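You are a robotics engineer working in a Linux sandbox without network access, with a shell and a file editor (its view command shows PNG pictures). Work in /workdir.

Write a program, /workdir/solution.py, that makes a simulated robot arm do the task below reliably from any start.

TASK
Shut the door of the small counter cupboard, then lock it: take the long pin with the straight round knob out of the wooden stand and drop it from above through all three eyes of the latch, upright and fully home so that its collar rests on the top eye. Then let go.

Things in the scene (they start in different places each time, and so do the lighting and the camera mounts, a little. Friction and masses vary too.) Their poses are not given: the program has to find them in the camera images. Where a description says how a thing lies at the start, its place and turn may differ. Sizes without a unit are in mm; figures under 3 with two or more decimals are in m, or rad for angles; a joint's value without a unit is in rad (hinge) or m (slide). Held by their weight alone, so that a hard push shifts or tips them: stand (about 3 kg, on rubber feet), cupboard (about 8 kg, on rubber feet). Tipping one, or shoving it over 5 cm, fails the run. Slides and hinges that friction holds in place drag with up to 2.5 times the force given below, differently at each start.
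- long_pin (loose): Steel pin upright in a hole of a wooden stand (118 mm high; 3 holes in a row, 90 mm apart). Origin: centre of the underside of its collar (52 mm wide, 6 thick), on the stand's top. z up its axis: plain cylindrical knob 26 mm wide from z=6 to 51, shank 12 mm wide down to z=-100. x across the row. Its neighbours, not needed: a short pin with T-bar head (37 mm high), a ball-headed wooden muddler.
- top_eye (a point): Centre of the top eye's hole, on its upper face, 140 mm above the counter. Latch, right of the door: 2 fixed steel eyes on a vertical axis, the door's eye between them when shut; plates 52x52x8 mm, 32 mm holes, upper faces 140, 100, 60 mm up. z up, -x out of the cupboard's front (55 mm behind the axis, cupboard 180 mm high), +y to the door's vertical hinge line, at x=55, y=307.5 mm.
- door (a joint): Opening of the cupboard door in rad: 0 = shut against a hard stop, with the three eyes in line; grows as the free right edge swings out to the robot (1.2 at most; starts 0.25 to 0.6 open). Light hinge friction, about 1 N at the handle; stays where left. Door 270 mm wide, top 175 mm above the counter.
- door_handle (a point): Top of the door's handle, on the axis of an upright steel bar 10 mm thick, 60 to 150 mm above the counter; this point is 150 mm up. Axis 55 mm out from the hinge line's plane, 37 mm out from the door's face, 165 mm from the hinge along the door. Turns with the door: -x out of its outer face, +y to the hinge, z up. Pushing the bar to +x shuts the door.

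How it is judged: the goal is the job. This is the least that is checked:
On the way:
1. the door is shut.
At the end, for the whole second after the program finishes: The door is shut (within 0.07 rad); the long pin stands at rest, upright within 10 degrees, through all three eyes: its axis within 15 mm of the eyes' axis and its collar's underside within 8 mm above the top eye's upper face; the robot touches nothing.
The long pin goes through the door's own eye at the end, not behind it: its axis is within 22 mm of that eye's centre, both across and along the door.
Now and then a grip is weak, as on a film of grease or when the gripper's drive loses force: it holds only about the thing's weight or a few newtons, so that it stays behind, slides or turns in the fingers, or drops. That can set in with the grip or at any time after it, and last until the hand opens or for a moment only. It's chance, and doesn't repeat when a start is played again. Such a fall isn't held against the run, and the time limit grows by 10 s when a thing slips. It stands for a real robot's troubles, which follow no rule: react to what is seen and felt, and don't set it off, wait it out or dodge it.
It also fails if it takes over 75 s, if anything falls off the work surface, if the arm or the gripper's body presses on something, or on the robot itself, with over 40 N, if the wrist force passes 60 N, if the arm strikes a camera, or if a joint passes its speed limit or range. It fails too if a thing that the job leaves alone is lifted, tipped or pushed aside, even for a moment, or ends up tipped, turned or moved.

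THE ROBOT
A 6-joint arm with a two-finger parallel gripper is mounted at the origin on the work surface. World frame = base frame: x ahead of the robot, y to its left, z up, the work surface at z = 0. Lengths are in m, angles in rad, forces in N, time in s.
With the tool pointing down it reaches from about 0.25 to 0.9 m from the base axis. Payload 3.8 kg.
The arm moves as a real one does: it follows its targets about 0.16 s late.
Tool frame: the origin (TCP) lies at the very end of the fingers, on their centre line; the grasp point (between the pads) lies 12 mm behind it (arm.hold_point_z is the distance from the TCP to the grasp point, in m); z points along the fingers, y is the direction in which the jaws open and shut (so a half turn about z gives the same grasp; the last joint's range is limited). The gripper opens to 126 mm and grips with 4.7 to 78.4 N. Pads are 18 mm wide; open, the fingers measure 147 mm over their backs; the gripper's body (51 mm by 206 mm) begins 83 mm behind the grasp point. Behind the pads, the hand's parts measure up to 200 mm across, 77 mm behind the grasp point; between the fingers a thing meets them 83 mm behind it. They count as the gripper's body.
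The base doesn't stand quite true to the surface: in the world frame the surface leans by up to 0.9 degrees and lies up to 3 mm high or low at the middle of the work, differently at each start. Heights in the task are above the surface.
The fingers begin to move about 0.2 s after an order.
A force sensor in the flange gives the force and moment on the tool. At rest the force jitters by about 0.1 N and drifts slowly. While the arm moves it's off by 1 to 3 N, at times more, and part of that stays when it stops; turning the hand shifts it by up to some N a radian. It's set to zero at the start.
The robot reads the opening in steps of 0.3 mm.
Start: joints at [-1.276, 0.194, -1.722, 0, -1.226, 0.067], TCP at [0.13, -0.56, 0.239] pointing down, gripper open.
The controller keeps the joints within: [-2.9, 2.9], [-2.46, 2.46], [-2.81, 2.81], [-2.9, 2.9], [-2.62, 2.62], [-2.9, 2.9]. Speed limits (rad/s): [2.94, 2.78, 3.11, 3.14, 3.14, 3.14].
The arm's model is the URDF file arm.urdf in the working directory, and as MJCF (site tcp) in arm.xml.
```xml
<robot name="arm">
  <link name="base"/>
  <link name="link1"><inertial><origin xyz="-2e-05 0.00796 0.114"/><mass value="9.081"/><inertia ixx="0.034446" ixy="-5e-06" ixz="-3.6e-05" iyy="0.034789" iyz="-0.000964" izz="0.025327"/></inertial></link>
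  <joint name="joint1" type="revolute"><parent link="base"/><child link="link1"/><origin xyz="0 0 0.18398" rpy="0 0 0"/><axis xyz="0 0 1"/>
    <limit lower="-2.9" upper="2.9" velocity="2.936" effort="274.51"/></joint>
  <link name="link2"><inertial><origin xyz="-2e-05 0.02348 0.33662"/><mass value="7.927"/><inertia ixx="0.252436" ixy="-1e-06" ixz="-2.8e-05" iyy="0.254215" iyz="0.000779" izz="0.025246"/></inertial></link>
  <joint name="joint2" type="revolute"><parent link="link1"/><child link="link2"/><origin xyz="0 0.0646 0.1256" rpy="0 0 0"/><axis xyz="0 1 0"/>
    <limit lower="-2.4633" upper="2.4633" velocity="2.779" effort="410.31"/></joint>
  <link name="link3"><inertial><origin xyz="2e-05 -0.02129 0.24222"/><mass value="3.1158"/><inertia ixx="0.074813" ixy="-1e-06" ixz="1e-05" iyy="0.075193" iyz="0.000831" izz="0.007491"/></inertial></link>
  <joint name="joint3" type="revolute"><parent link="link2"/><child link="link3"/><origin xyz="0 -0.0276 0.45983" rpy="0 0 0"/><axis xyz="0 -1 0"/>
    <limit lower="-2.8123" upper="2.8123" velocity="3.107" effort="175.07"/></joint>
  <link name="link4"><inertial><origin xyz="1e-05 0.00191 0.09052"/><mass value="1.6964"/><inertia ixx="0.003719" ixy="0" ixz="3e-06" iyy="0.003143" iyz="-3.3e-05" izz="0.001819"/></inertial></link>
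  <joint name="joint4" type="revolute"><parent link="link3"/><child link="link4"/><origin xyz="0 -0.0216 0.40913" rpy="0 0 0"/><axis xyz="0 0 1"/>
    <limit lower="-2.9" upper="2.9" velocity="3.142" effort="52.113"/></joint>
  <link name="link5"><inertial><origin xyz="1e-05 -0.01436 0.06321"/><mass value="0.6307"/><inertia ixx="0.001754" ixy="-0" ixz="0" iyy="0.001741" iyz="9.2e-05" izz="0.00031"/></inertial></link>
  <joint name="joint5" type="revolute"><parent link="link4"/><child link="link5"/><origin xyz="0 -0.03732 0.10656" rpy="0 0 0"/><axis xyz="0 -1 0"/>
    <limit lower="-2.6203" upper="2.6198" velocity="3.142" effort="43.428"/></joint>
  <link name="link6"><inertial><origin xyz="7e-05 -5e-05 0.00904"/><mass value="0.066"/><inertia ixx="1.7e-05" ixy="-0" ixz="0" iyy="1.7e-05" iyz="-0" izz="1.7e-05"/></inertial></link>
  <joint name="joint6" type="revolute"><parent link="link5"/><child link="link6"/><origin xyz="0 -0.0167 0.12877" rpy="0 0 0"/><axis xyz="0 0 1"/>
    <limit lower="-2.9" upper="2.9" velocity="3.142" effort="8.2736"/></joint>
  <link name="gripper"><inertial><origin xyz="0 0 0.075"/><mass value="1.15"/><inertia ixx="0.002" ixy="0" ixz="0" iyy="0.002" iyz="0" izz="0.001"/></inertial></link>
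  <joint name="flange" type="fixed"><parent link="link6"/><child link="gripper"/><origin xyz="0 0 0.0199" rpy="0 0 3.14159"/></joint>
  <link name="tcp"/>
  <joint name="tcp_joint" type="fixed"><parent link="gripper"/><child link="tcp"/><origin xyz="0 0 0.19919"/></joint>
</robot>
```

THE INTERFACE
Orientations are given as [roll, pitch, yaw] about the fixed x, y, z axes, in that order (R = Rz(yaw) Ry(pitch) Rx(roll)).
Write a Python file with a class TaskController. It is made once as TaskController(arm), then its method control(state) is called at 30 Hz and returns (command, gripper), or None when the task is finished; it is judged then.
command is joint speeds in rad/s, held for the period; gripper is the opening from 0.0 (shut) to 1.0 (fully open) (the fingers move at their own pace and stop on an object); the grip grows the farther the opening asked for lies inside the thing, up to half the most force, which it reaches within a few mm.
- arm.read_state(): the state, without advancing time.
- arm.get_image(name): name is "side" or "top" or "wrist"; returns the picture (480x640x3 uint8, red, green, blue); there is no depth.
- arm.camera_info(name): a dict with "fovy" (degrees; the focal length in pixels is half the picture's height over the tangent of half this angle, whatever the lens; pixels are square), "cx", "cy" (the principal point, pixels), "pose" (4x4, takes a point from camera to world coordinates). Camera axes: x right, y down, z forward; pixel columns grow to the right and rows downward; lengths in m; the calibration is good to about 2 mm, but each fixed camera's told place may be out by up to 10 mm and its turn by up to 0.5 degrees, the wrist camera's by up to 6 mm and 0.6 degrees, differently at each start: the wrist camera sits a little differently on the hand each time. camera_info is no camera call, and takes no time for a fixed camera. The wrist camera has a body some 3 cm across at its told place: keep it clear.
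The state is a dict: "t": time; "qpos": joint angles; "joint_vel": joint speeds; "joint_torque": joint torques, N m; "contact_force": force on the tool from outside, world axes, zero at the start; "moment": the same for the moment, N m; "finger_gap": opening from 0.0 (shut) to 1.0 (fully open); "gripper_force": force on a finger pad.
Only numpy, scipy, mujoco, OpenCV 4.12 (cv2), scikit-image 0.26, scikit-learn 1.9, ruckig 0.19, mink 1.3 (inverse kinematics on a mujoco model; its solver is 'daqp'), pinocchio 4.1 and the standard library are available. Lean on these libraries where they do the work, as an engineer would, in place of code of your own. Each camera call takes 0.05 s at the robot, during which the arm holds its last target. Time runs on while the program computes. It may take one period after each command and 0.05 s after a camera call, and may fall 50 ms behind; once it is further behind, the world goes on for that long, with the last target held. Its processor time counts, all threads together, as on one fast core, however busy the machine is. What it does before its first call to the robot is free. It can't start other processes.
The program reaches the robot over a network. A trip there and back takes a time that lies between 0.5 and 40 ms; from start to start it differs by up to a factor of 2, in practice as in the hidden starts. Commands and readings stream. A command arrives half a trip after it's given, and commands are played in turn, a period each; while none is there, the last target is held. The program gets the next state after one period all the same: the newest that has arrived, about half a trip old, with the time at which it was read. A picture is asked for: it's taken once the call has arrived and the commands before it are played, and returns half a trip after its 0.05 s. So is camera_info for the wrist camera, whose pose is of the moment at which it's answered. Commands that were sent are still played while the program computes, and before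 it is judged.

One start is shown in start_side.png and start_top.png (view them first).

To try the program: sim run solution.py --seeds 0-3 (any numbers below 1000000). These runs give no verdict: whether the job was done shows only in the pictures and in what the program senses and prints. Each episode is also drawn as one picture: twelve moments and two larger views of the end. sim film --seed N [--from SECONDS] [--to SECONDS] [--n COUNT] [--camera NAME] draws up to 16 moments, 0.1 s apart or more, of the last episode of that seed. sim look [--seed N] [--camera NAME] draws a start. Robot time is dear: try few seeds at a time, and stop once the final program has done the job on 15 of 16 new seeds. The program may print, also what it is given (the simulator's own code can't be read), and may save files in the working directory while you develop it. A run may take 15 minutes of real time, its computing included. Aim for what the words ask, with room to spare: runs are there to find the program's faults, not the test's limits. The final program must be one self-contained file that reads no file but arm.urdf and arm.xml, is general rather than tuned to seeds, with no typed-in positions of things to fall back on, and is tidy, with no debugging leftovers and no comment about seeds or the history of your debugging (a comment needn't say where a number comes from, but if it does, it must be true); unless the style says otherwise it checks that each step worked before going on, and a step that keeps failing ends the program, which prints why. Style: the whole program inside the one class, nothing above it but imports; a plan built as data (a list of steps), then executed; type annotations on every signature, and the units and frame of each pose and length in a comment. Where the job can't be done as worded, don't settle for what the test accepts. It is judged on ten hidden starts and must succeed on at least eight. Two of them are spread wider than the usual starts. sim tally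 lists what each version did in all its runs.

View /workdir/start_side.png

View /workdir/start_top.png

```bash
cd /workdir; ls -la; cat arm.xml; sim --help; sim run --help; sim look --help; sim film --help; nproc
```

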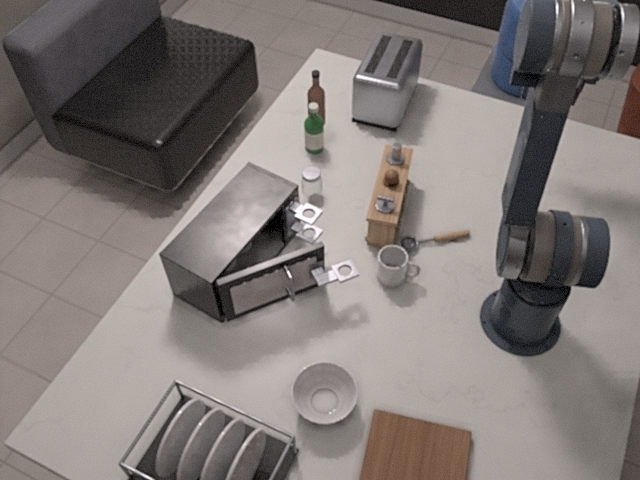

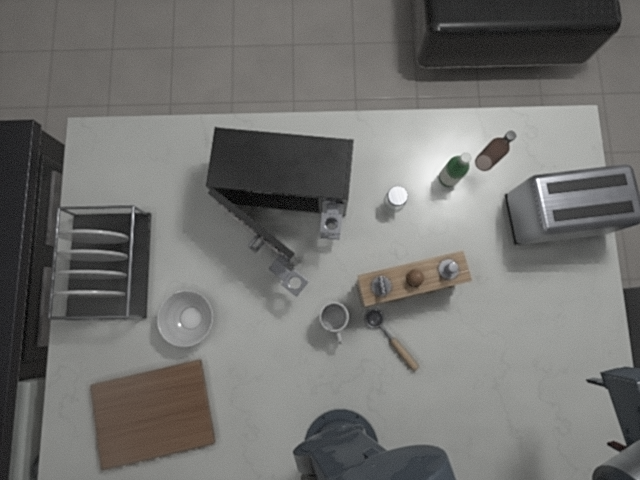

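```text
total 852
drwxr-xr-x  3 agent agent   4096 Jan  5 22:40 .
drwxr-xr-x 23 root  root    4096 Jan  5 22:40 ..
-rw-r--r--  1 agent agent   3054 Jan  1  1970 arm.urdf
-rw-r--r--  1 agent agent   2088 Jan  1  1970 arm.xml
drwxr-xr-x  2 agent agent   4096 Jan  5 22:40 pics
-rw-r--r--  1 agent agent 451888 Jan  1  1970 start_side.png
-rw-r--r--  1 agent agent 396880 Jan  1  1970 start_top.png
<mujoco model="arm">
  <compiler angle="radian" eulerseq="XYZ"/>
  <worldbody>
    <body name="link1" pos="0 0 0.18398" euler="0 0 0">
      <joint name="joint1" axis="0 0 1" range="-2.9 2.9" armature="11.5"/>
      <inertial pos="-2e-05 0.00796 0.114" mass="9.081" fullinertia="0.034446 0.034789 0.025327 -5e-06 -3.6e-05 -0.000964"/>
      <body name="link2" pos="0 0.0646 0.1256" euler="0 0 0">
        <joint name="joint2" axis="0 1 0" range="-2.4633 2.4633" armature="19.7"/>
        <inertial pos="-2e-05 0.02348 0.33662" mass="7.927" fullinertia="0.252436 0.254215 0.025246 -1e-06 -2.8e-05 0.000779"/>
        <body name="link3" pos="0 -0.0276 0.45983" euler="0 0 0">
          <joint name="joint3" axis="0 -1 0" range="-2.8123 2.8123" armature="6.49"/>
          <inertial pos="2e-05 -0.02129 0.24222" mass="3.1158" fullinertia="0.074813 0.075193 0.007491 -1e-06 1e-05 0.000831"/>
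          <body name="link4" pos="0 -0.0216 0.40913" euler="0 0 0">
            <joint name="joint4" axis="0 0 1" range="-2.9 2.9" armature="0.256"/>
            <inertial pos="1e-05 0.00191 0.09052" mass="1.6964" fullinertia="0.003719 0.003143 0.001819 0 3e-06 -3.3e-05"/>
            <body name="link5" pos="0 -0.03732 0.10656" euler="0 0 0">
              <joint name="joint5" axis="0 -1 0" range="-2.6203 2.6198" armature="0.24"/>
              <inertial pos="1e-05 -0.01436 0.06321" mass="0.6307" fullinertia="0.001754 0.001741 0.00031 -0 0 9.2e-05"/>
              <body name="link6" pos="0 -0.0167 0.12877" euler="0 0 0">
                <joint name="joint6" axis="0 0 1" range="-2.9 2.9" armature="0.0208"/>
                <inertial pos="7e-05 -5e-05 0.00904" mass="0.066" fullinertia="1.7e-05 1.7e-05 1.7e-05 -0 0 -0"/>
                <body name="gripper" pos="0 0 0.0199" euler="0 0 3.14159">
                  <inertial pos="0 0 0.075" mass="1.15" diaginertia="0.002 0.002 0.001"/>
                  <site name="tcp" pos="0 0 0.19919"/>
                </body>
              </body>
            </body>
          </body>
        </body>
      </body>
    </body>
  </worldbody>
</mujoco>usage: sim [-h] {run,look,film,tally} ...

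positional arguments:
  {run,look,film,tally}

options:
  -h, --help            show this help message and exit
usage: sim run [-h] [--seeds SEEDS] [--film] program

positional arguments:
  program

options:
  -h, --help     show this help message and exit
  --seeds SEEDS
  --film
usage: sim look [-h] [--seed SEED] [--camera CAMERA]

options:
  -h, --help       show this help message and exit
  --seed SEED
  --camera CAMERA
usage: sim film [-h] [--seed SEED] [--from START] [--to STOP] [--n N]
                [--camera CAMERA]

options:
  -h, --help       show this help message and exit
  --seed SEED
  --from START
  --to STOP
  --n N
  --camera CAMERA
4
```

```bash
cd /workdir; sim tally; for s in 1 2 3 4 5 6; do sim look --seed $s; done; ls pics
```

```text
no runs yet
picture: /workdir/pics/look_1.png
picture: /workdir/pics/look_2.png
picture: /workdir/pics/look_3.png
picture: /workdir/pics/look_4.png
picture: /workdir/pics/look_5.png
picture: /workdir/pics/look_6.png
look_1.png
look_2.png
look_3.png
look_4.png
look_5.png
look_6.png
```

View /workdir/pics/look_1.png

View /workdir/pics/look_2.png

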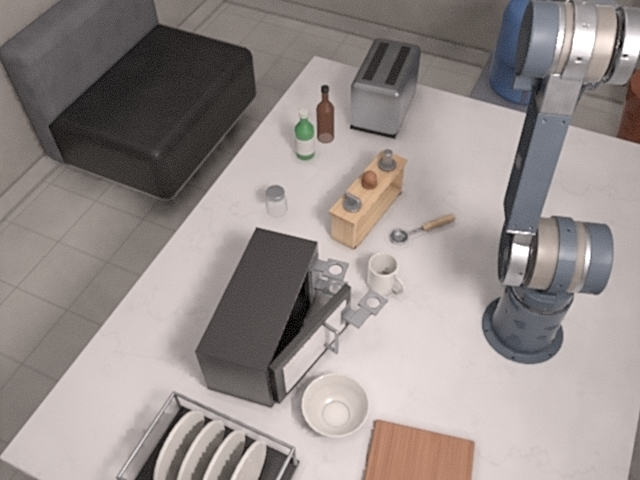

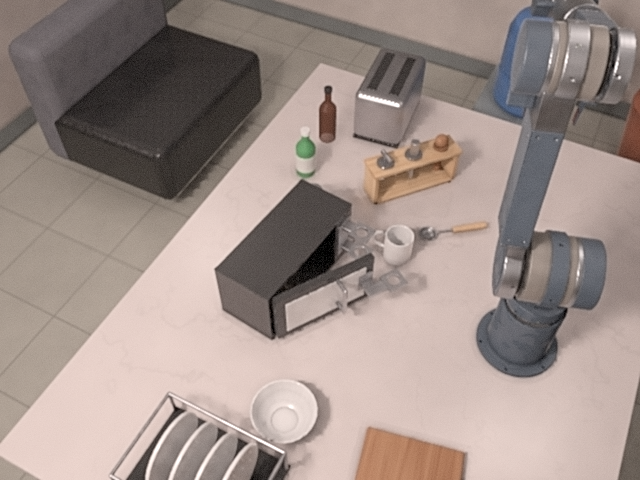

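```bash
cd /workdir; mkdir -p dev data; cat > dev/snap.py <<'E'
import numpy as np, pickle, time, glob
class TaskController:
    def __init__(s, arm): s.arm=arm
    def control(s, st):
        a=s.arm
        d={n:(a.get_image(n),a.camera_info(n)) for n in ('top','side','wrist')}
        d['state']=st
        key=abs(hash(d['top'][1]['pose'].tobytes() if hasattr(d['top'][1]['pose'],'tobytes') else str(d['top'][1]['pose'])))%10**8
        pickle.dump(d,open(f'/workdir/data/snap_{key}.pkl','wb'))
        np.set_printoptions(precision=4,suppress=True)
        print(key,[d[n][1] for n in ('top','side','wrist')],st,a.hold_point_z,[x for x in dir(a) if x[0]!='_'])
        return None
E
sim run dev/snap.py --seeds 0; ls data; for s in 1 2 3 4 5 6 7 8 9 10 11 12; do sim look --seed $s --camera top; done; ls pics
```

```text
seed 0: ran (1.47 s)
  peaks (forces smoothed over 0.04 s; joint_speed as a share of its limit): {'wrist_N': 0.07, 'joint_speed': 0.0}
  printed:
    1212288 [{'fovy': 56.478423751045845, 'cx': 323.1421346367964, 'cy': 239.871066750429, 'pose': array([[-0.0101, -0.9852,  0.1709,  0.3462],
           [-0.9999,  0.0112,  0.005 ,  0.0031],
           [-0.0069, -0.1708, -0.9853,  1.2401],
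           [ 0.    ,  0.    ,  0.    ,  1.    ]])}, {'fovy': 40.70139609078546, 'cx': 320.17673738776875, 'cy': 236.03188742052743, 'pose': array([[-0.8885, -0.3655,  0.2776,  0.0812],
           [-0.4588,  0.6928, -0.5563,  0.9239],
           [ 0.011 , -0.6216, -0.7833,  1.3865],
           [ 0.    ,  0.    ,  0.    ,  1.    ]])}, {'fovy': 63.30719773846076, 'cx': 318.1810586261007, 'cy': 236.83484302064102, 'pose': array([[-0.9742, -0.2173, -0.0604,  0.1301],
           [-0.2255,  0.9384,  0.2619, -0.6419],
           [-0.0002,  0.2687, -0.9632,  0.4176],
           [ 0.    ,  0.    ,  0.    ,  1.    ]])}] {'t': 0.0, 'qpos': array([-1.2758,  0.1942, -1.7233,  0.0001, -1.2257,  0.0672]), 'joint_vel': array([ 0.0001, -0.    ,  0.0103, -0.0004, -0.0008, -0.0004]), 'joint_torque': array([ -0.0797, -33.7909,  34.3371,  -0.9376,   0.0076,   0.023 ]), 'contact_force': array([0., 0., 0.]), 'moment': array([-0.0001, -0.0009,  0.0005]), 'gripper_force': 0.0, 'finger_gap': 0.9998731769181992} 0.0115 ['Unreachable', 'camera_info', 'get_image', 'hold_point_z', 'read_state']
1 run
snap_1212288.pkl
picture: /workdir/pics/look_7.png
picture: /workdir/pics/look_8.png
picture: /workdir/pics/look_9.png
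picture: /workdir/pics/look_10.png
picture: /workdir/pics/look_11.png
picture: /workdir/pics/look_12.png
picture: /workdir/pics/look_13.png
picture: /workdir/pics/look_14.png
picture: /workdir/pics/look_15.png
picture: /workdir/pics/look_16.png
picture: /workdir/pics/look_17.png
picture: /workdir/pics/look_18.png
look_1.png
look_10.png
look_11.png
look_12.png
look_13.png
look_14.png
look_15.png
look_16.png
look_17.png
look_18.png
look_2.png
look_3.png
look_4.png
look_5.png
look_6.png
look_7.png
look_8.png
look_9.png
```

```bash
cd /workdir; python -c "
import cv2,numpy as np
I=[cv2.imread(f'pics/look_{i}.png')[60:440,60:600] for i in range(7,19)]
cv2.imwrite('dev/m.png',np.vstack([np.hstack(I[i:i+3]) for i in range(0,12,3)]))"
```

View /workdir/dev/m.png

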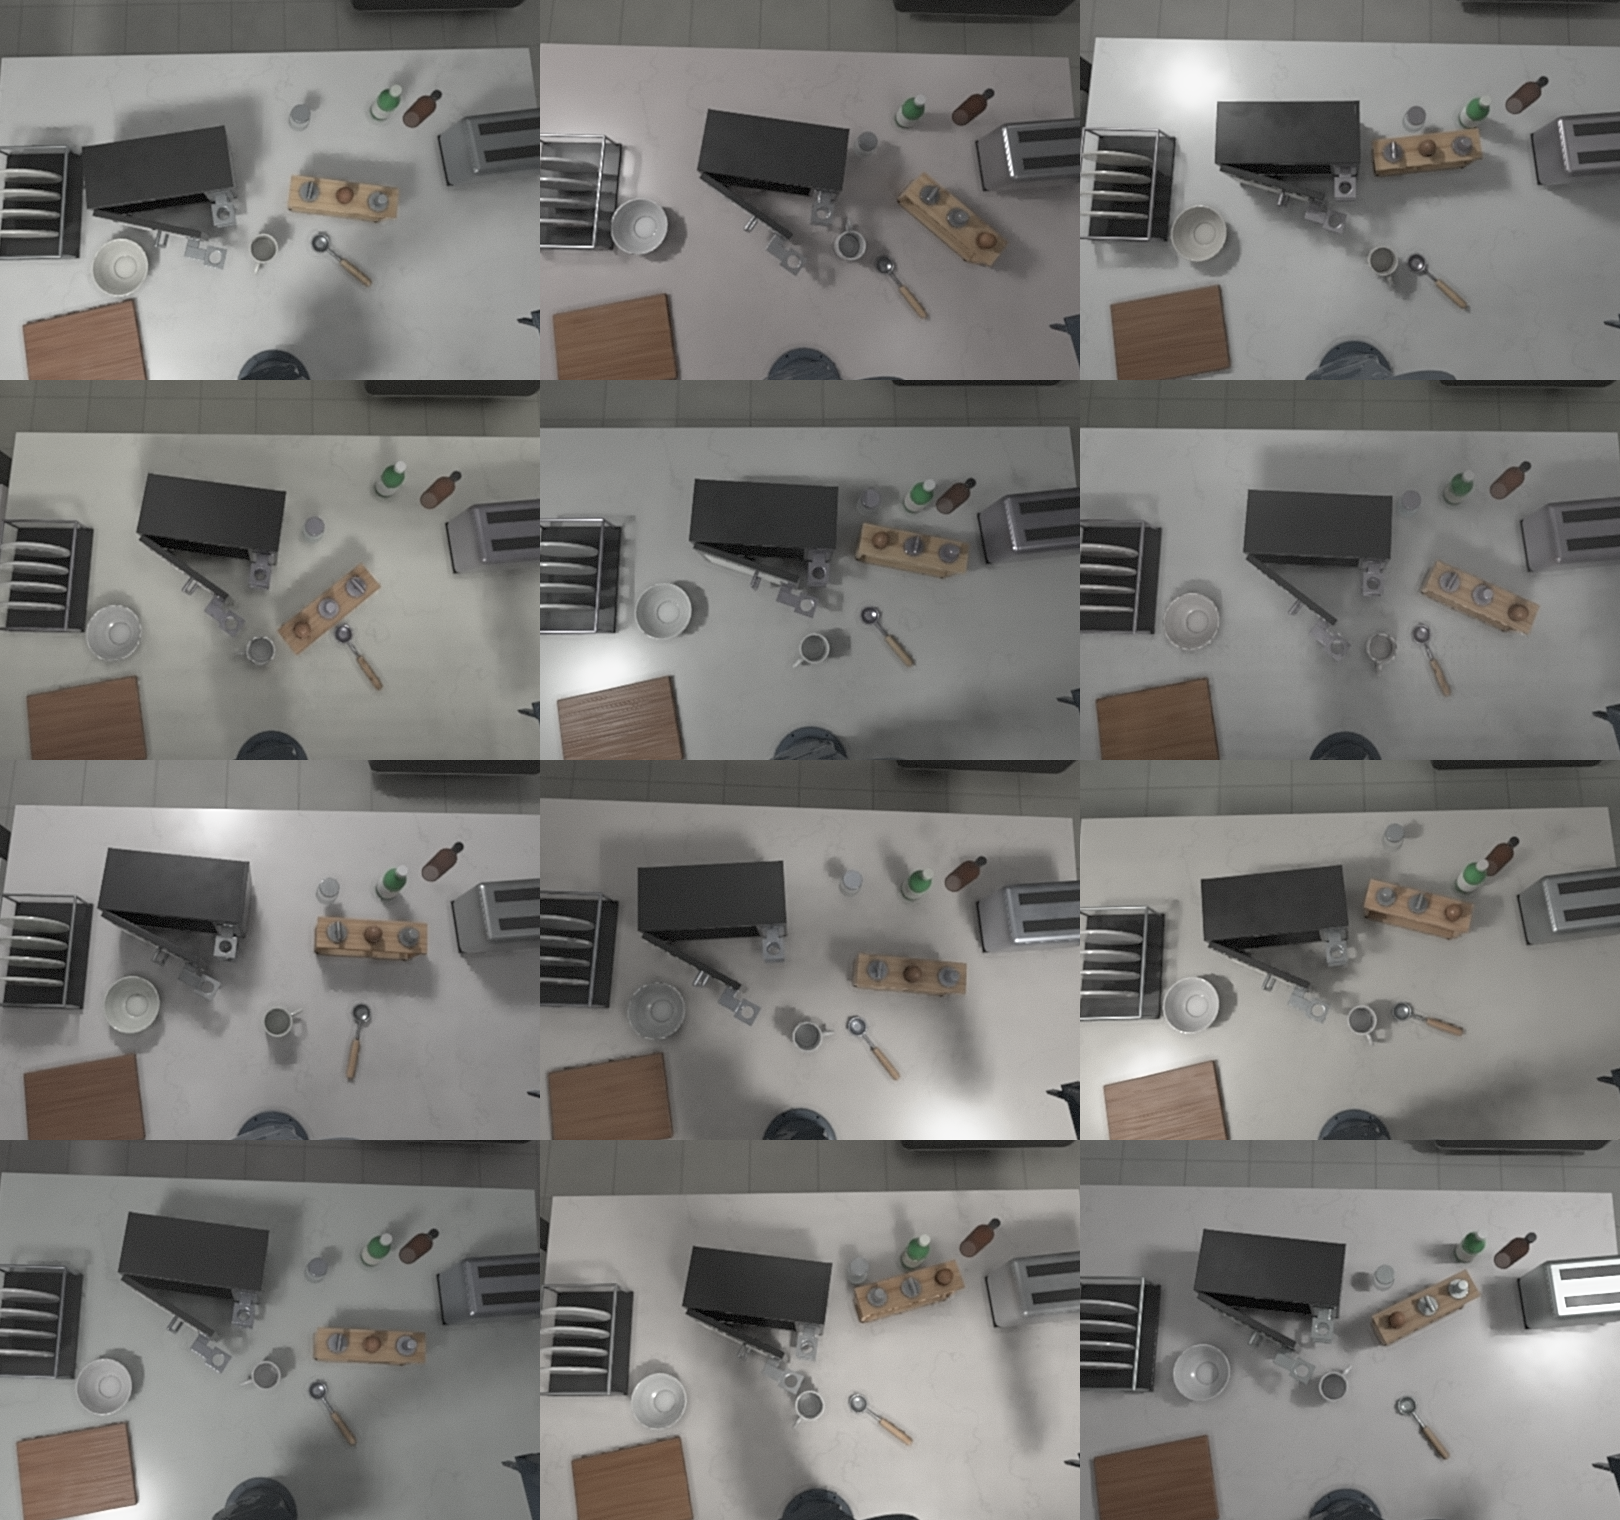

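```bash
cd /workdir; cat > dev/r.py <<'E'
import cv2,numpy as np,pickle,mujoco
np.set_printoptions(precision=4,suppress=True)
d=pickle.load(open('data/snap_1212288.pkl','rb'))
def rect(img,info,z,x0,x1,y0,y1,res):
    X,Y=np.meshgrid(np.arange(x1,x0,-res),np.arange(y1,y0,-res),indexing='ij')
    P=np.stack([X,Y,X*0+z],-1);T=info['pose'];c=(P-T[:3,3])@T[:3,:3];f=240/np.tan(np.radians(info['fovy'])/2)
    return cv2.remap(img,(f*c[...,0]/c[...,2]+info['cx']).astype('f4'),(f*c[...,1]/c[...,2]+info['cy']).astype('f4'),cv2.INTER_CUBIC)
a=rect(*d['top'],.18,.25,.8,-.35,.35,.0005)
cv2.imwrite('dev/m.png',(255*(a[...,::-1]/255)**.7).astype('u1'))
m=mujoco.MjModel.from_xml_path('arm.xml');D=mujoco.MjData(m);D.qpos[:]=d['state']['qpos'];mujoco.mj_forward(m,D)
T=np.eye(4);T[:3,:3]=D.site_xmat[0].reshape(3,3);T[:3,3]=D.site_xpos[0];print(T);print(np.linalg.inv(T)@d['wrist'][1]['pose'])
cv2.imwrite('dev/w.png',d['wrist'][0][...,::-1])
E
python dev/r.py
```

View /workdir/dev/m.png

View /workdir/dev/w.png

```text
[[ 0.2258 -0.9742 -0.0004  0.1297]
 [-0.9742 -0.2258  0.0015 -0.5597]
 [-0.0016  0.     -1.      0.2377]
 [ 0.      0.      0.      1.    ]]
[[-0.0003 -0.9636 -0.2672  0.0799]
 [ 1.     -0.0002 -0.0003  0.0182]
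 [ 0.0002 -0.2672  0.9636 -0.1801]
 [ 0.      0.      0.      1.    ]]
```

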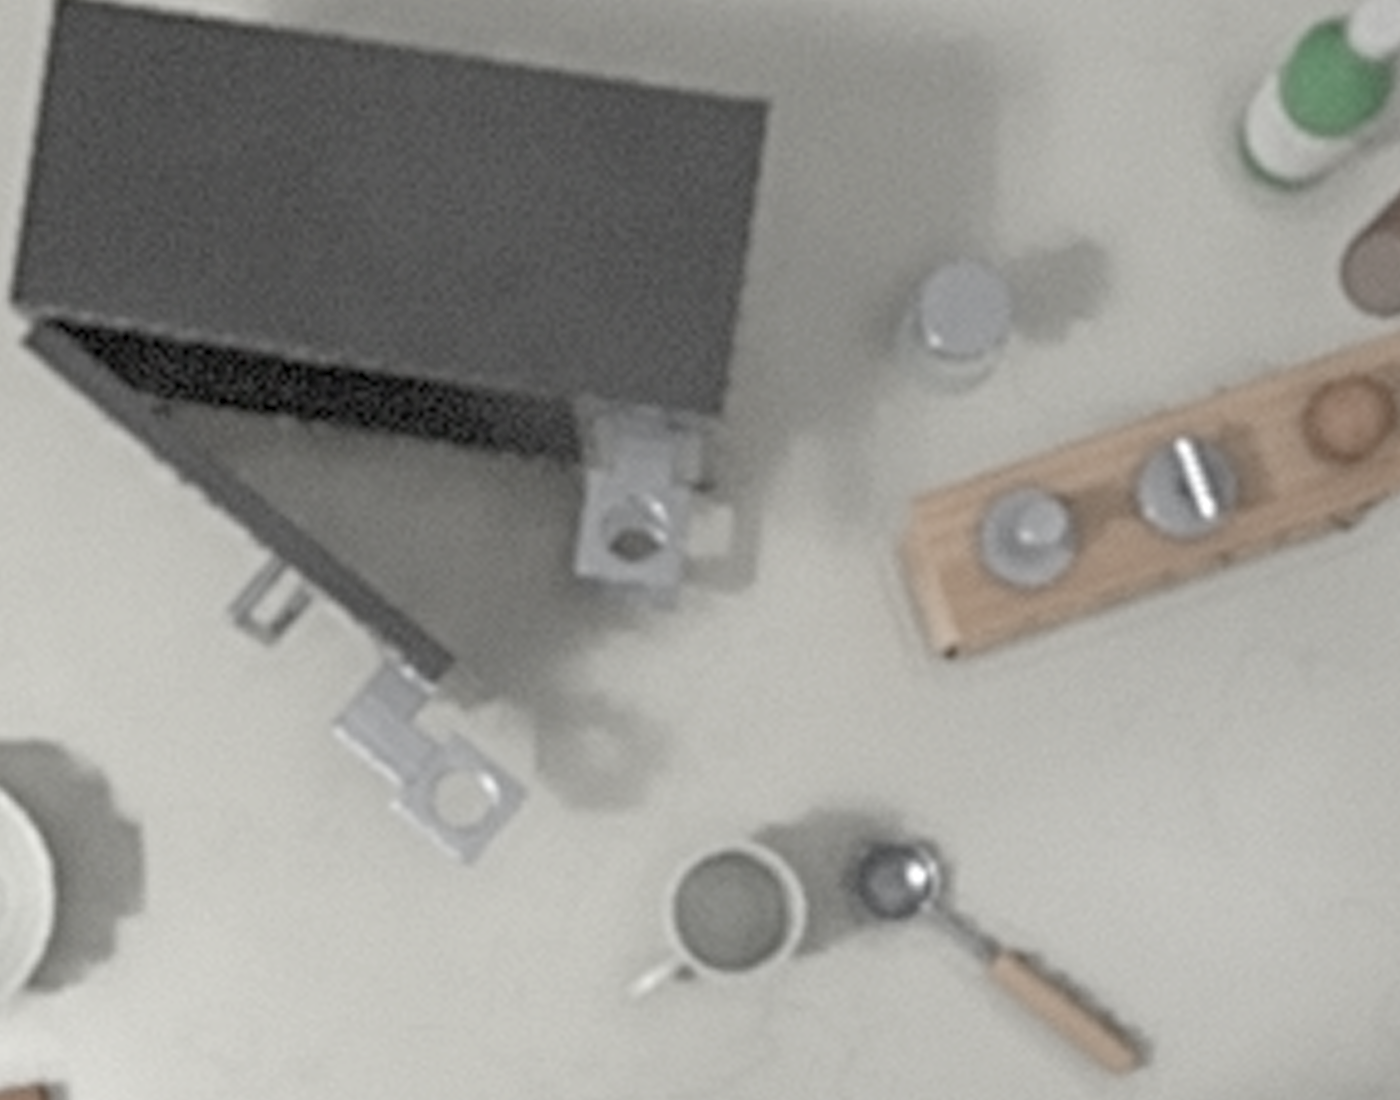

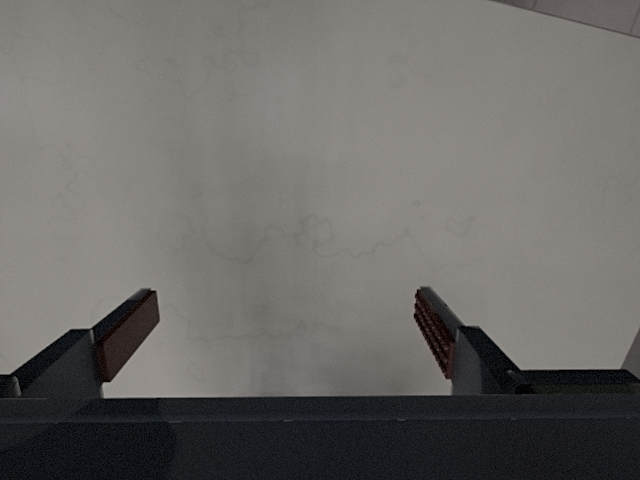

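```bash
cd /workdir; cat > dev/core.py <<'E'
from __future__ import annotations
from typing import NamedTuple
import cv2, mink, mujoco, numpy as np, ruckig
from scipy.spatial.transform import Rotation
class Core:
    DT=1/30
    class View(NamedTuple):
        image: np.ndarray
        pose: np.ndarray
        focal: float
        centre: np.ndarray
    def __init__(s, arm):
        cv2.setNumThreads(1)
        s.arm=arm; s.model=mujoco.MjModel.from_xml_path('arm.xml'); s.cfg=mink.Configuration(s.model)
        s.task=mink.FrameTask('tcp','site',1.0,0.3,lm_damping=1e-3); s.grip=1.0; s.gen=None
    def control(s,st):
        s.state=st
        if s.gen is None: s.q=np.array(st['qpos']); s.gen=s.run()
        q=next(s.gen,None)
        if q is None: return None
        v=(q-s.q)/s.DT; s.q=q
        return v,s.grip
    def fk(s,q):
        s.cfg.update(q); return s.cfg.get_transform_frame_to_world('tcp','site').as_matrix()
    def ik(s,T,q):
        s.cfg.update(q); s.task.set_target(mink.SE3.from_matrix(T))
        for _ in range(60):
            if np.linalg.norm(s.task.compute_error(s.cfg))<1e-5: break
            v=mink.solve_ik(s.cfg,[s.task],1.0,'daqp',damping=1e-6)
            s.cfg.integrate_inplace(v,min(1,.4/max(abs(v).max(),1e-9)))
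        return s.cfg.q.copy()
    def down(s,p,yaw):
        T=np.eye(4);T[:3,:3]=Rotation.from_euler('xyz',[np.pi,0,yaw]).as_matrix();T[:3,3]=p;return T
    def go(s,T):
        b=np.arctan2(T[1,3],T[0,3]);yaw=np.arctan2(T[1,0],T[0,0])
        g=s.ik(T,np.array([b,.2,-1.7,0,-1.2,np.clip((b-yaw+np.pi)%(2*np.pi)-np.pi,-2.8,2.8)]))
        i=ruckig.InputParameter(6);i.current_position=s.q;i.target_position=g;i.max_velocity=[1.2,1.2,1.2,1.5,1.5,2.4];i.max_acceleration=[3,3,3,5,5,8];i.max_jerk=[15,15,15,30,30,50];i.synchronization=ruckig.Synchronization.Phase
        tr=ruckig.Trajectory(6);ruckig.Ruckig(6).calculate(i,tr)
        for t in np.arange(s.DT,tr.duration+s.DT,s.DT): yield np.array(tr.at_time(min(t,tr.duration))[0])
    def wait(s,t):
        for _ in range(round(t/s.DT)): yield s.q
    @classmethod
    def mk(c,img,i): return c.View(img,np.array(i['pose']),240/np.tan(np.radians(i['fovy'])/2),np.array([i['cx'],i['cy']]))
    @staticmethod
    def proj(v,P):
        c=(P-v.pose[:3,3])@v.pose[:3,:3]; return v.focal*c[...,:2]/c[...,2:]+v.centre
    @classmethod
    def box(s,v,feat,z,size,yaws):
        res=.005;g=np.arange(-.62,.62,res);A,B=np.meshgrid(g,g,indexing='ij');best=(-9,)
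        a,b=[int(round(x/2/res)) for x in size]
        for yaw in yaws:
            c,n=np.cos(yaw),np.sin(yaw);P=np.stack([.5+c*A-n*B,n*A+c*B,A*0+z],-1)
            F=cv2.remap(feat,s.proj(v,P).astype('f4'),None,cv2.INTER_LINEAR,borderMode=cv2.BORDER_REPLICATE)
            h=cv2.blur(F,(2*b-1,3));w=cv2.blur(F,(3,2*a-1))
            st=[np.roll(h,k*(a-2),0)-np.roll(h,k*(a+2),0) for k in(1,-1)]+[np.roll(w,k*(b-2),1)-np.roll(w,k*(b+2),1) for k in(1,-1)]
            S=sum(np.sqrt(np.maximum(x,0)) for x in st)+cv2.blur(F,(2*b-1,2*a-1))
            r=np.hypot(P[...,0],P[...,1]);S[(r<.25)|(r>.95)|(P[...,0]<.1)]=-9
            k=np.unravel_index(S.argmax(),S.shape)
            if S[k]>best[0]: best=(S[k],P[k],yaw)
        return best
    @classmethod
    def coarse(s,v):
        L=np.log(cv2.GaussianBlur(v.image.astype('f4'),(0,0),.8)+15)
        return s.box(v,-np.maximum(L.mean(2),np.median(L)-1.0),.18,(.158,.36),np.radians(np.arange(-40,41,2.5))), s.box(v,2*np.clip(L[...,0]-L[...,2],0,.5),.118,(.075,.27),np.radians(np.arange(-90,90,4)))
E
for s in $(seq 13 48); do sim look --seed $s --camera top >/dev/null; done
cat > dev/t1.py <<'E'
import sys,pickle,time;sys.path.insert(0,'dev')
from core import *
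d=pickle.load(open('data/snap_1212288.pkl','rb'));I=[]
for i in range(7,55):
    im=cv2.imread(f'pics/look_{i}.png');v=Core.mk(im[...,::-1].copy(),d['top'][1]);t=time.time();r=Core.coarse(v)
    for (S,p,y),sz in zip(r,[(.158,.36),(.075,.27)]):
        C=np.array([[1,1,0],[1,-1,0],[-1,-1,0],[-1,1,0]])*[sz[0]/2,sz[1]/2,0]
        cv2.polylines(im,[Core.proj(v,p+Rotation.from_euler('z',y).apply(C)).round().astype('i4')],True,(0,0,255),1)
    I.append(cv2.resize(im[60:420,100:580],None,fx=.6,fy=.6,interpolation=cv2.INTER_AREA))
print(time.time()-t)
cv2.imwrite('dev/m.png',np.vstack([np.hstack(I[i:i+6]) for i in range(0,48,6)]))
E
python dev/t1.py
```

View /workdir/dev/m.png

```text
0.3112668991088867
```

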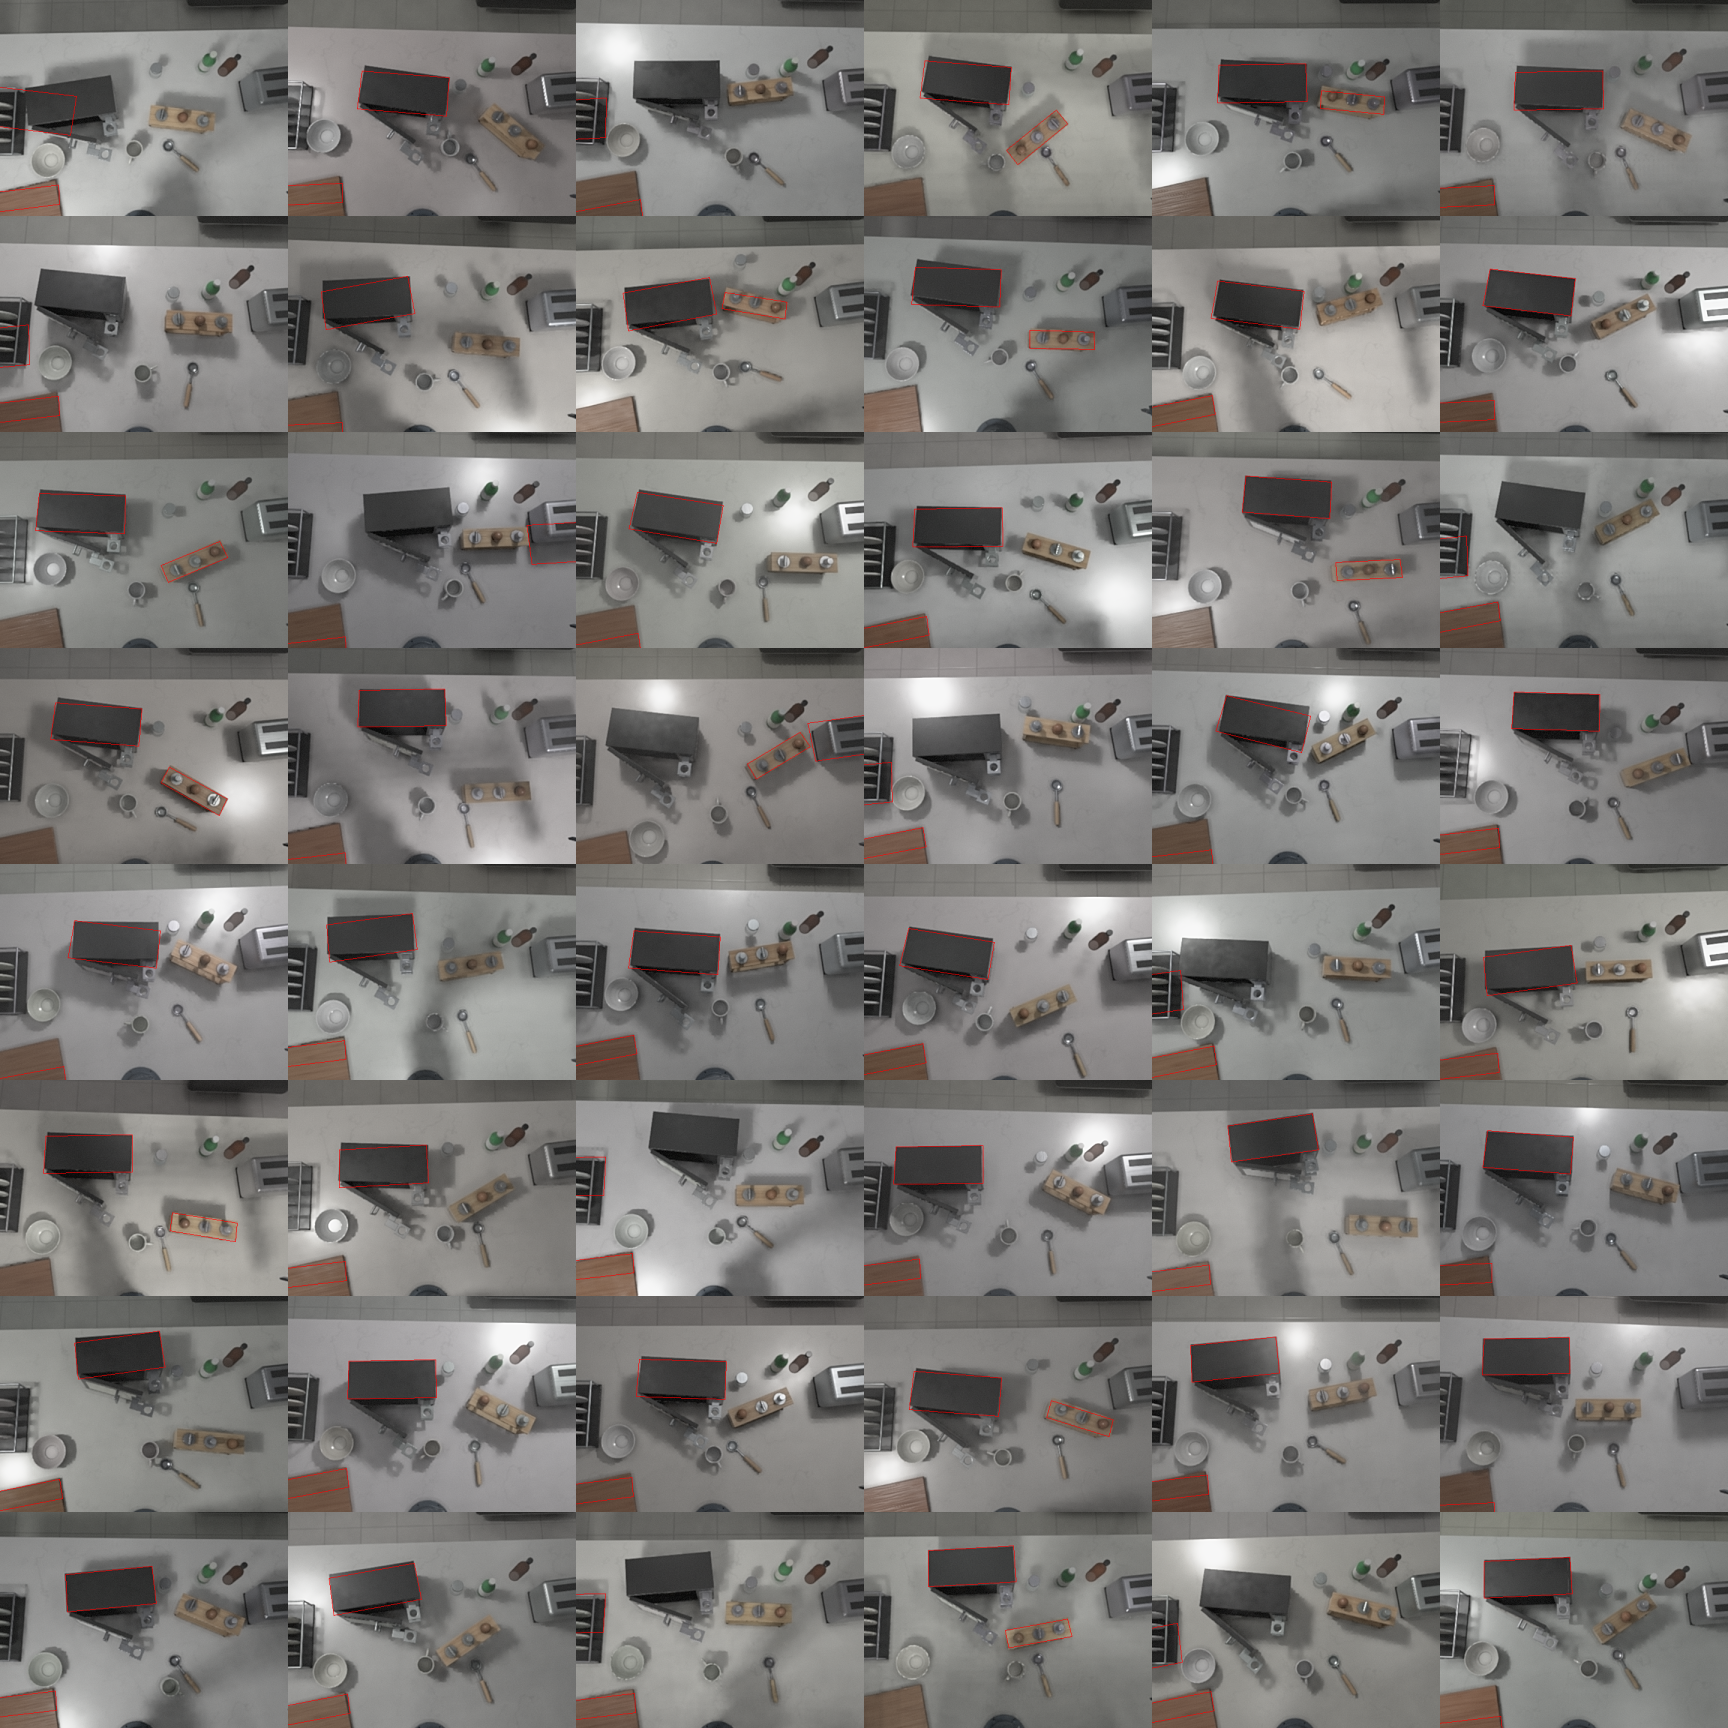

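```bash
cd /workdir; python - <<'E'
s=open('dev/core.py').read()
s=s.replace("def box(s,v,feat,z,size,yaws):","def box(s,v,feat,z,size,yaws,sides,rough):")
s=s.replace("S=sum(np.sqrt(np.maximum(x,0)) for x in st)+cv2.blur(F,(2*b-1,2*a-1))",
"st=np.array(st)[sides];S=st.min(0)+.3*st.mean(0)-rough*cv2.blur(abs(F-cv2.blur(F,(7,7))),(2*b-7,2*a-7))")
s=s.replace("-np.maximum(L.mean(2),np.median(L)-1.0)","-L.mean(2)").replace("41,2.5)))","41,2.5)),[1,2,3],8)").replace("90,4)))","90,4)),[0,1,2,3],0)")
open('dev/core.py','w').write(s)
E
python dev/t1.py
```

View /workdir/dev/m.png

```text
0.28714513778686523
```

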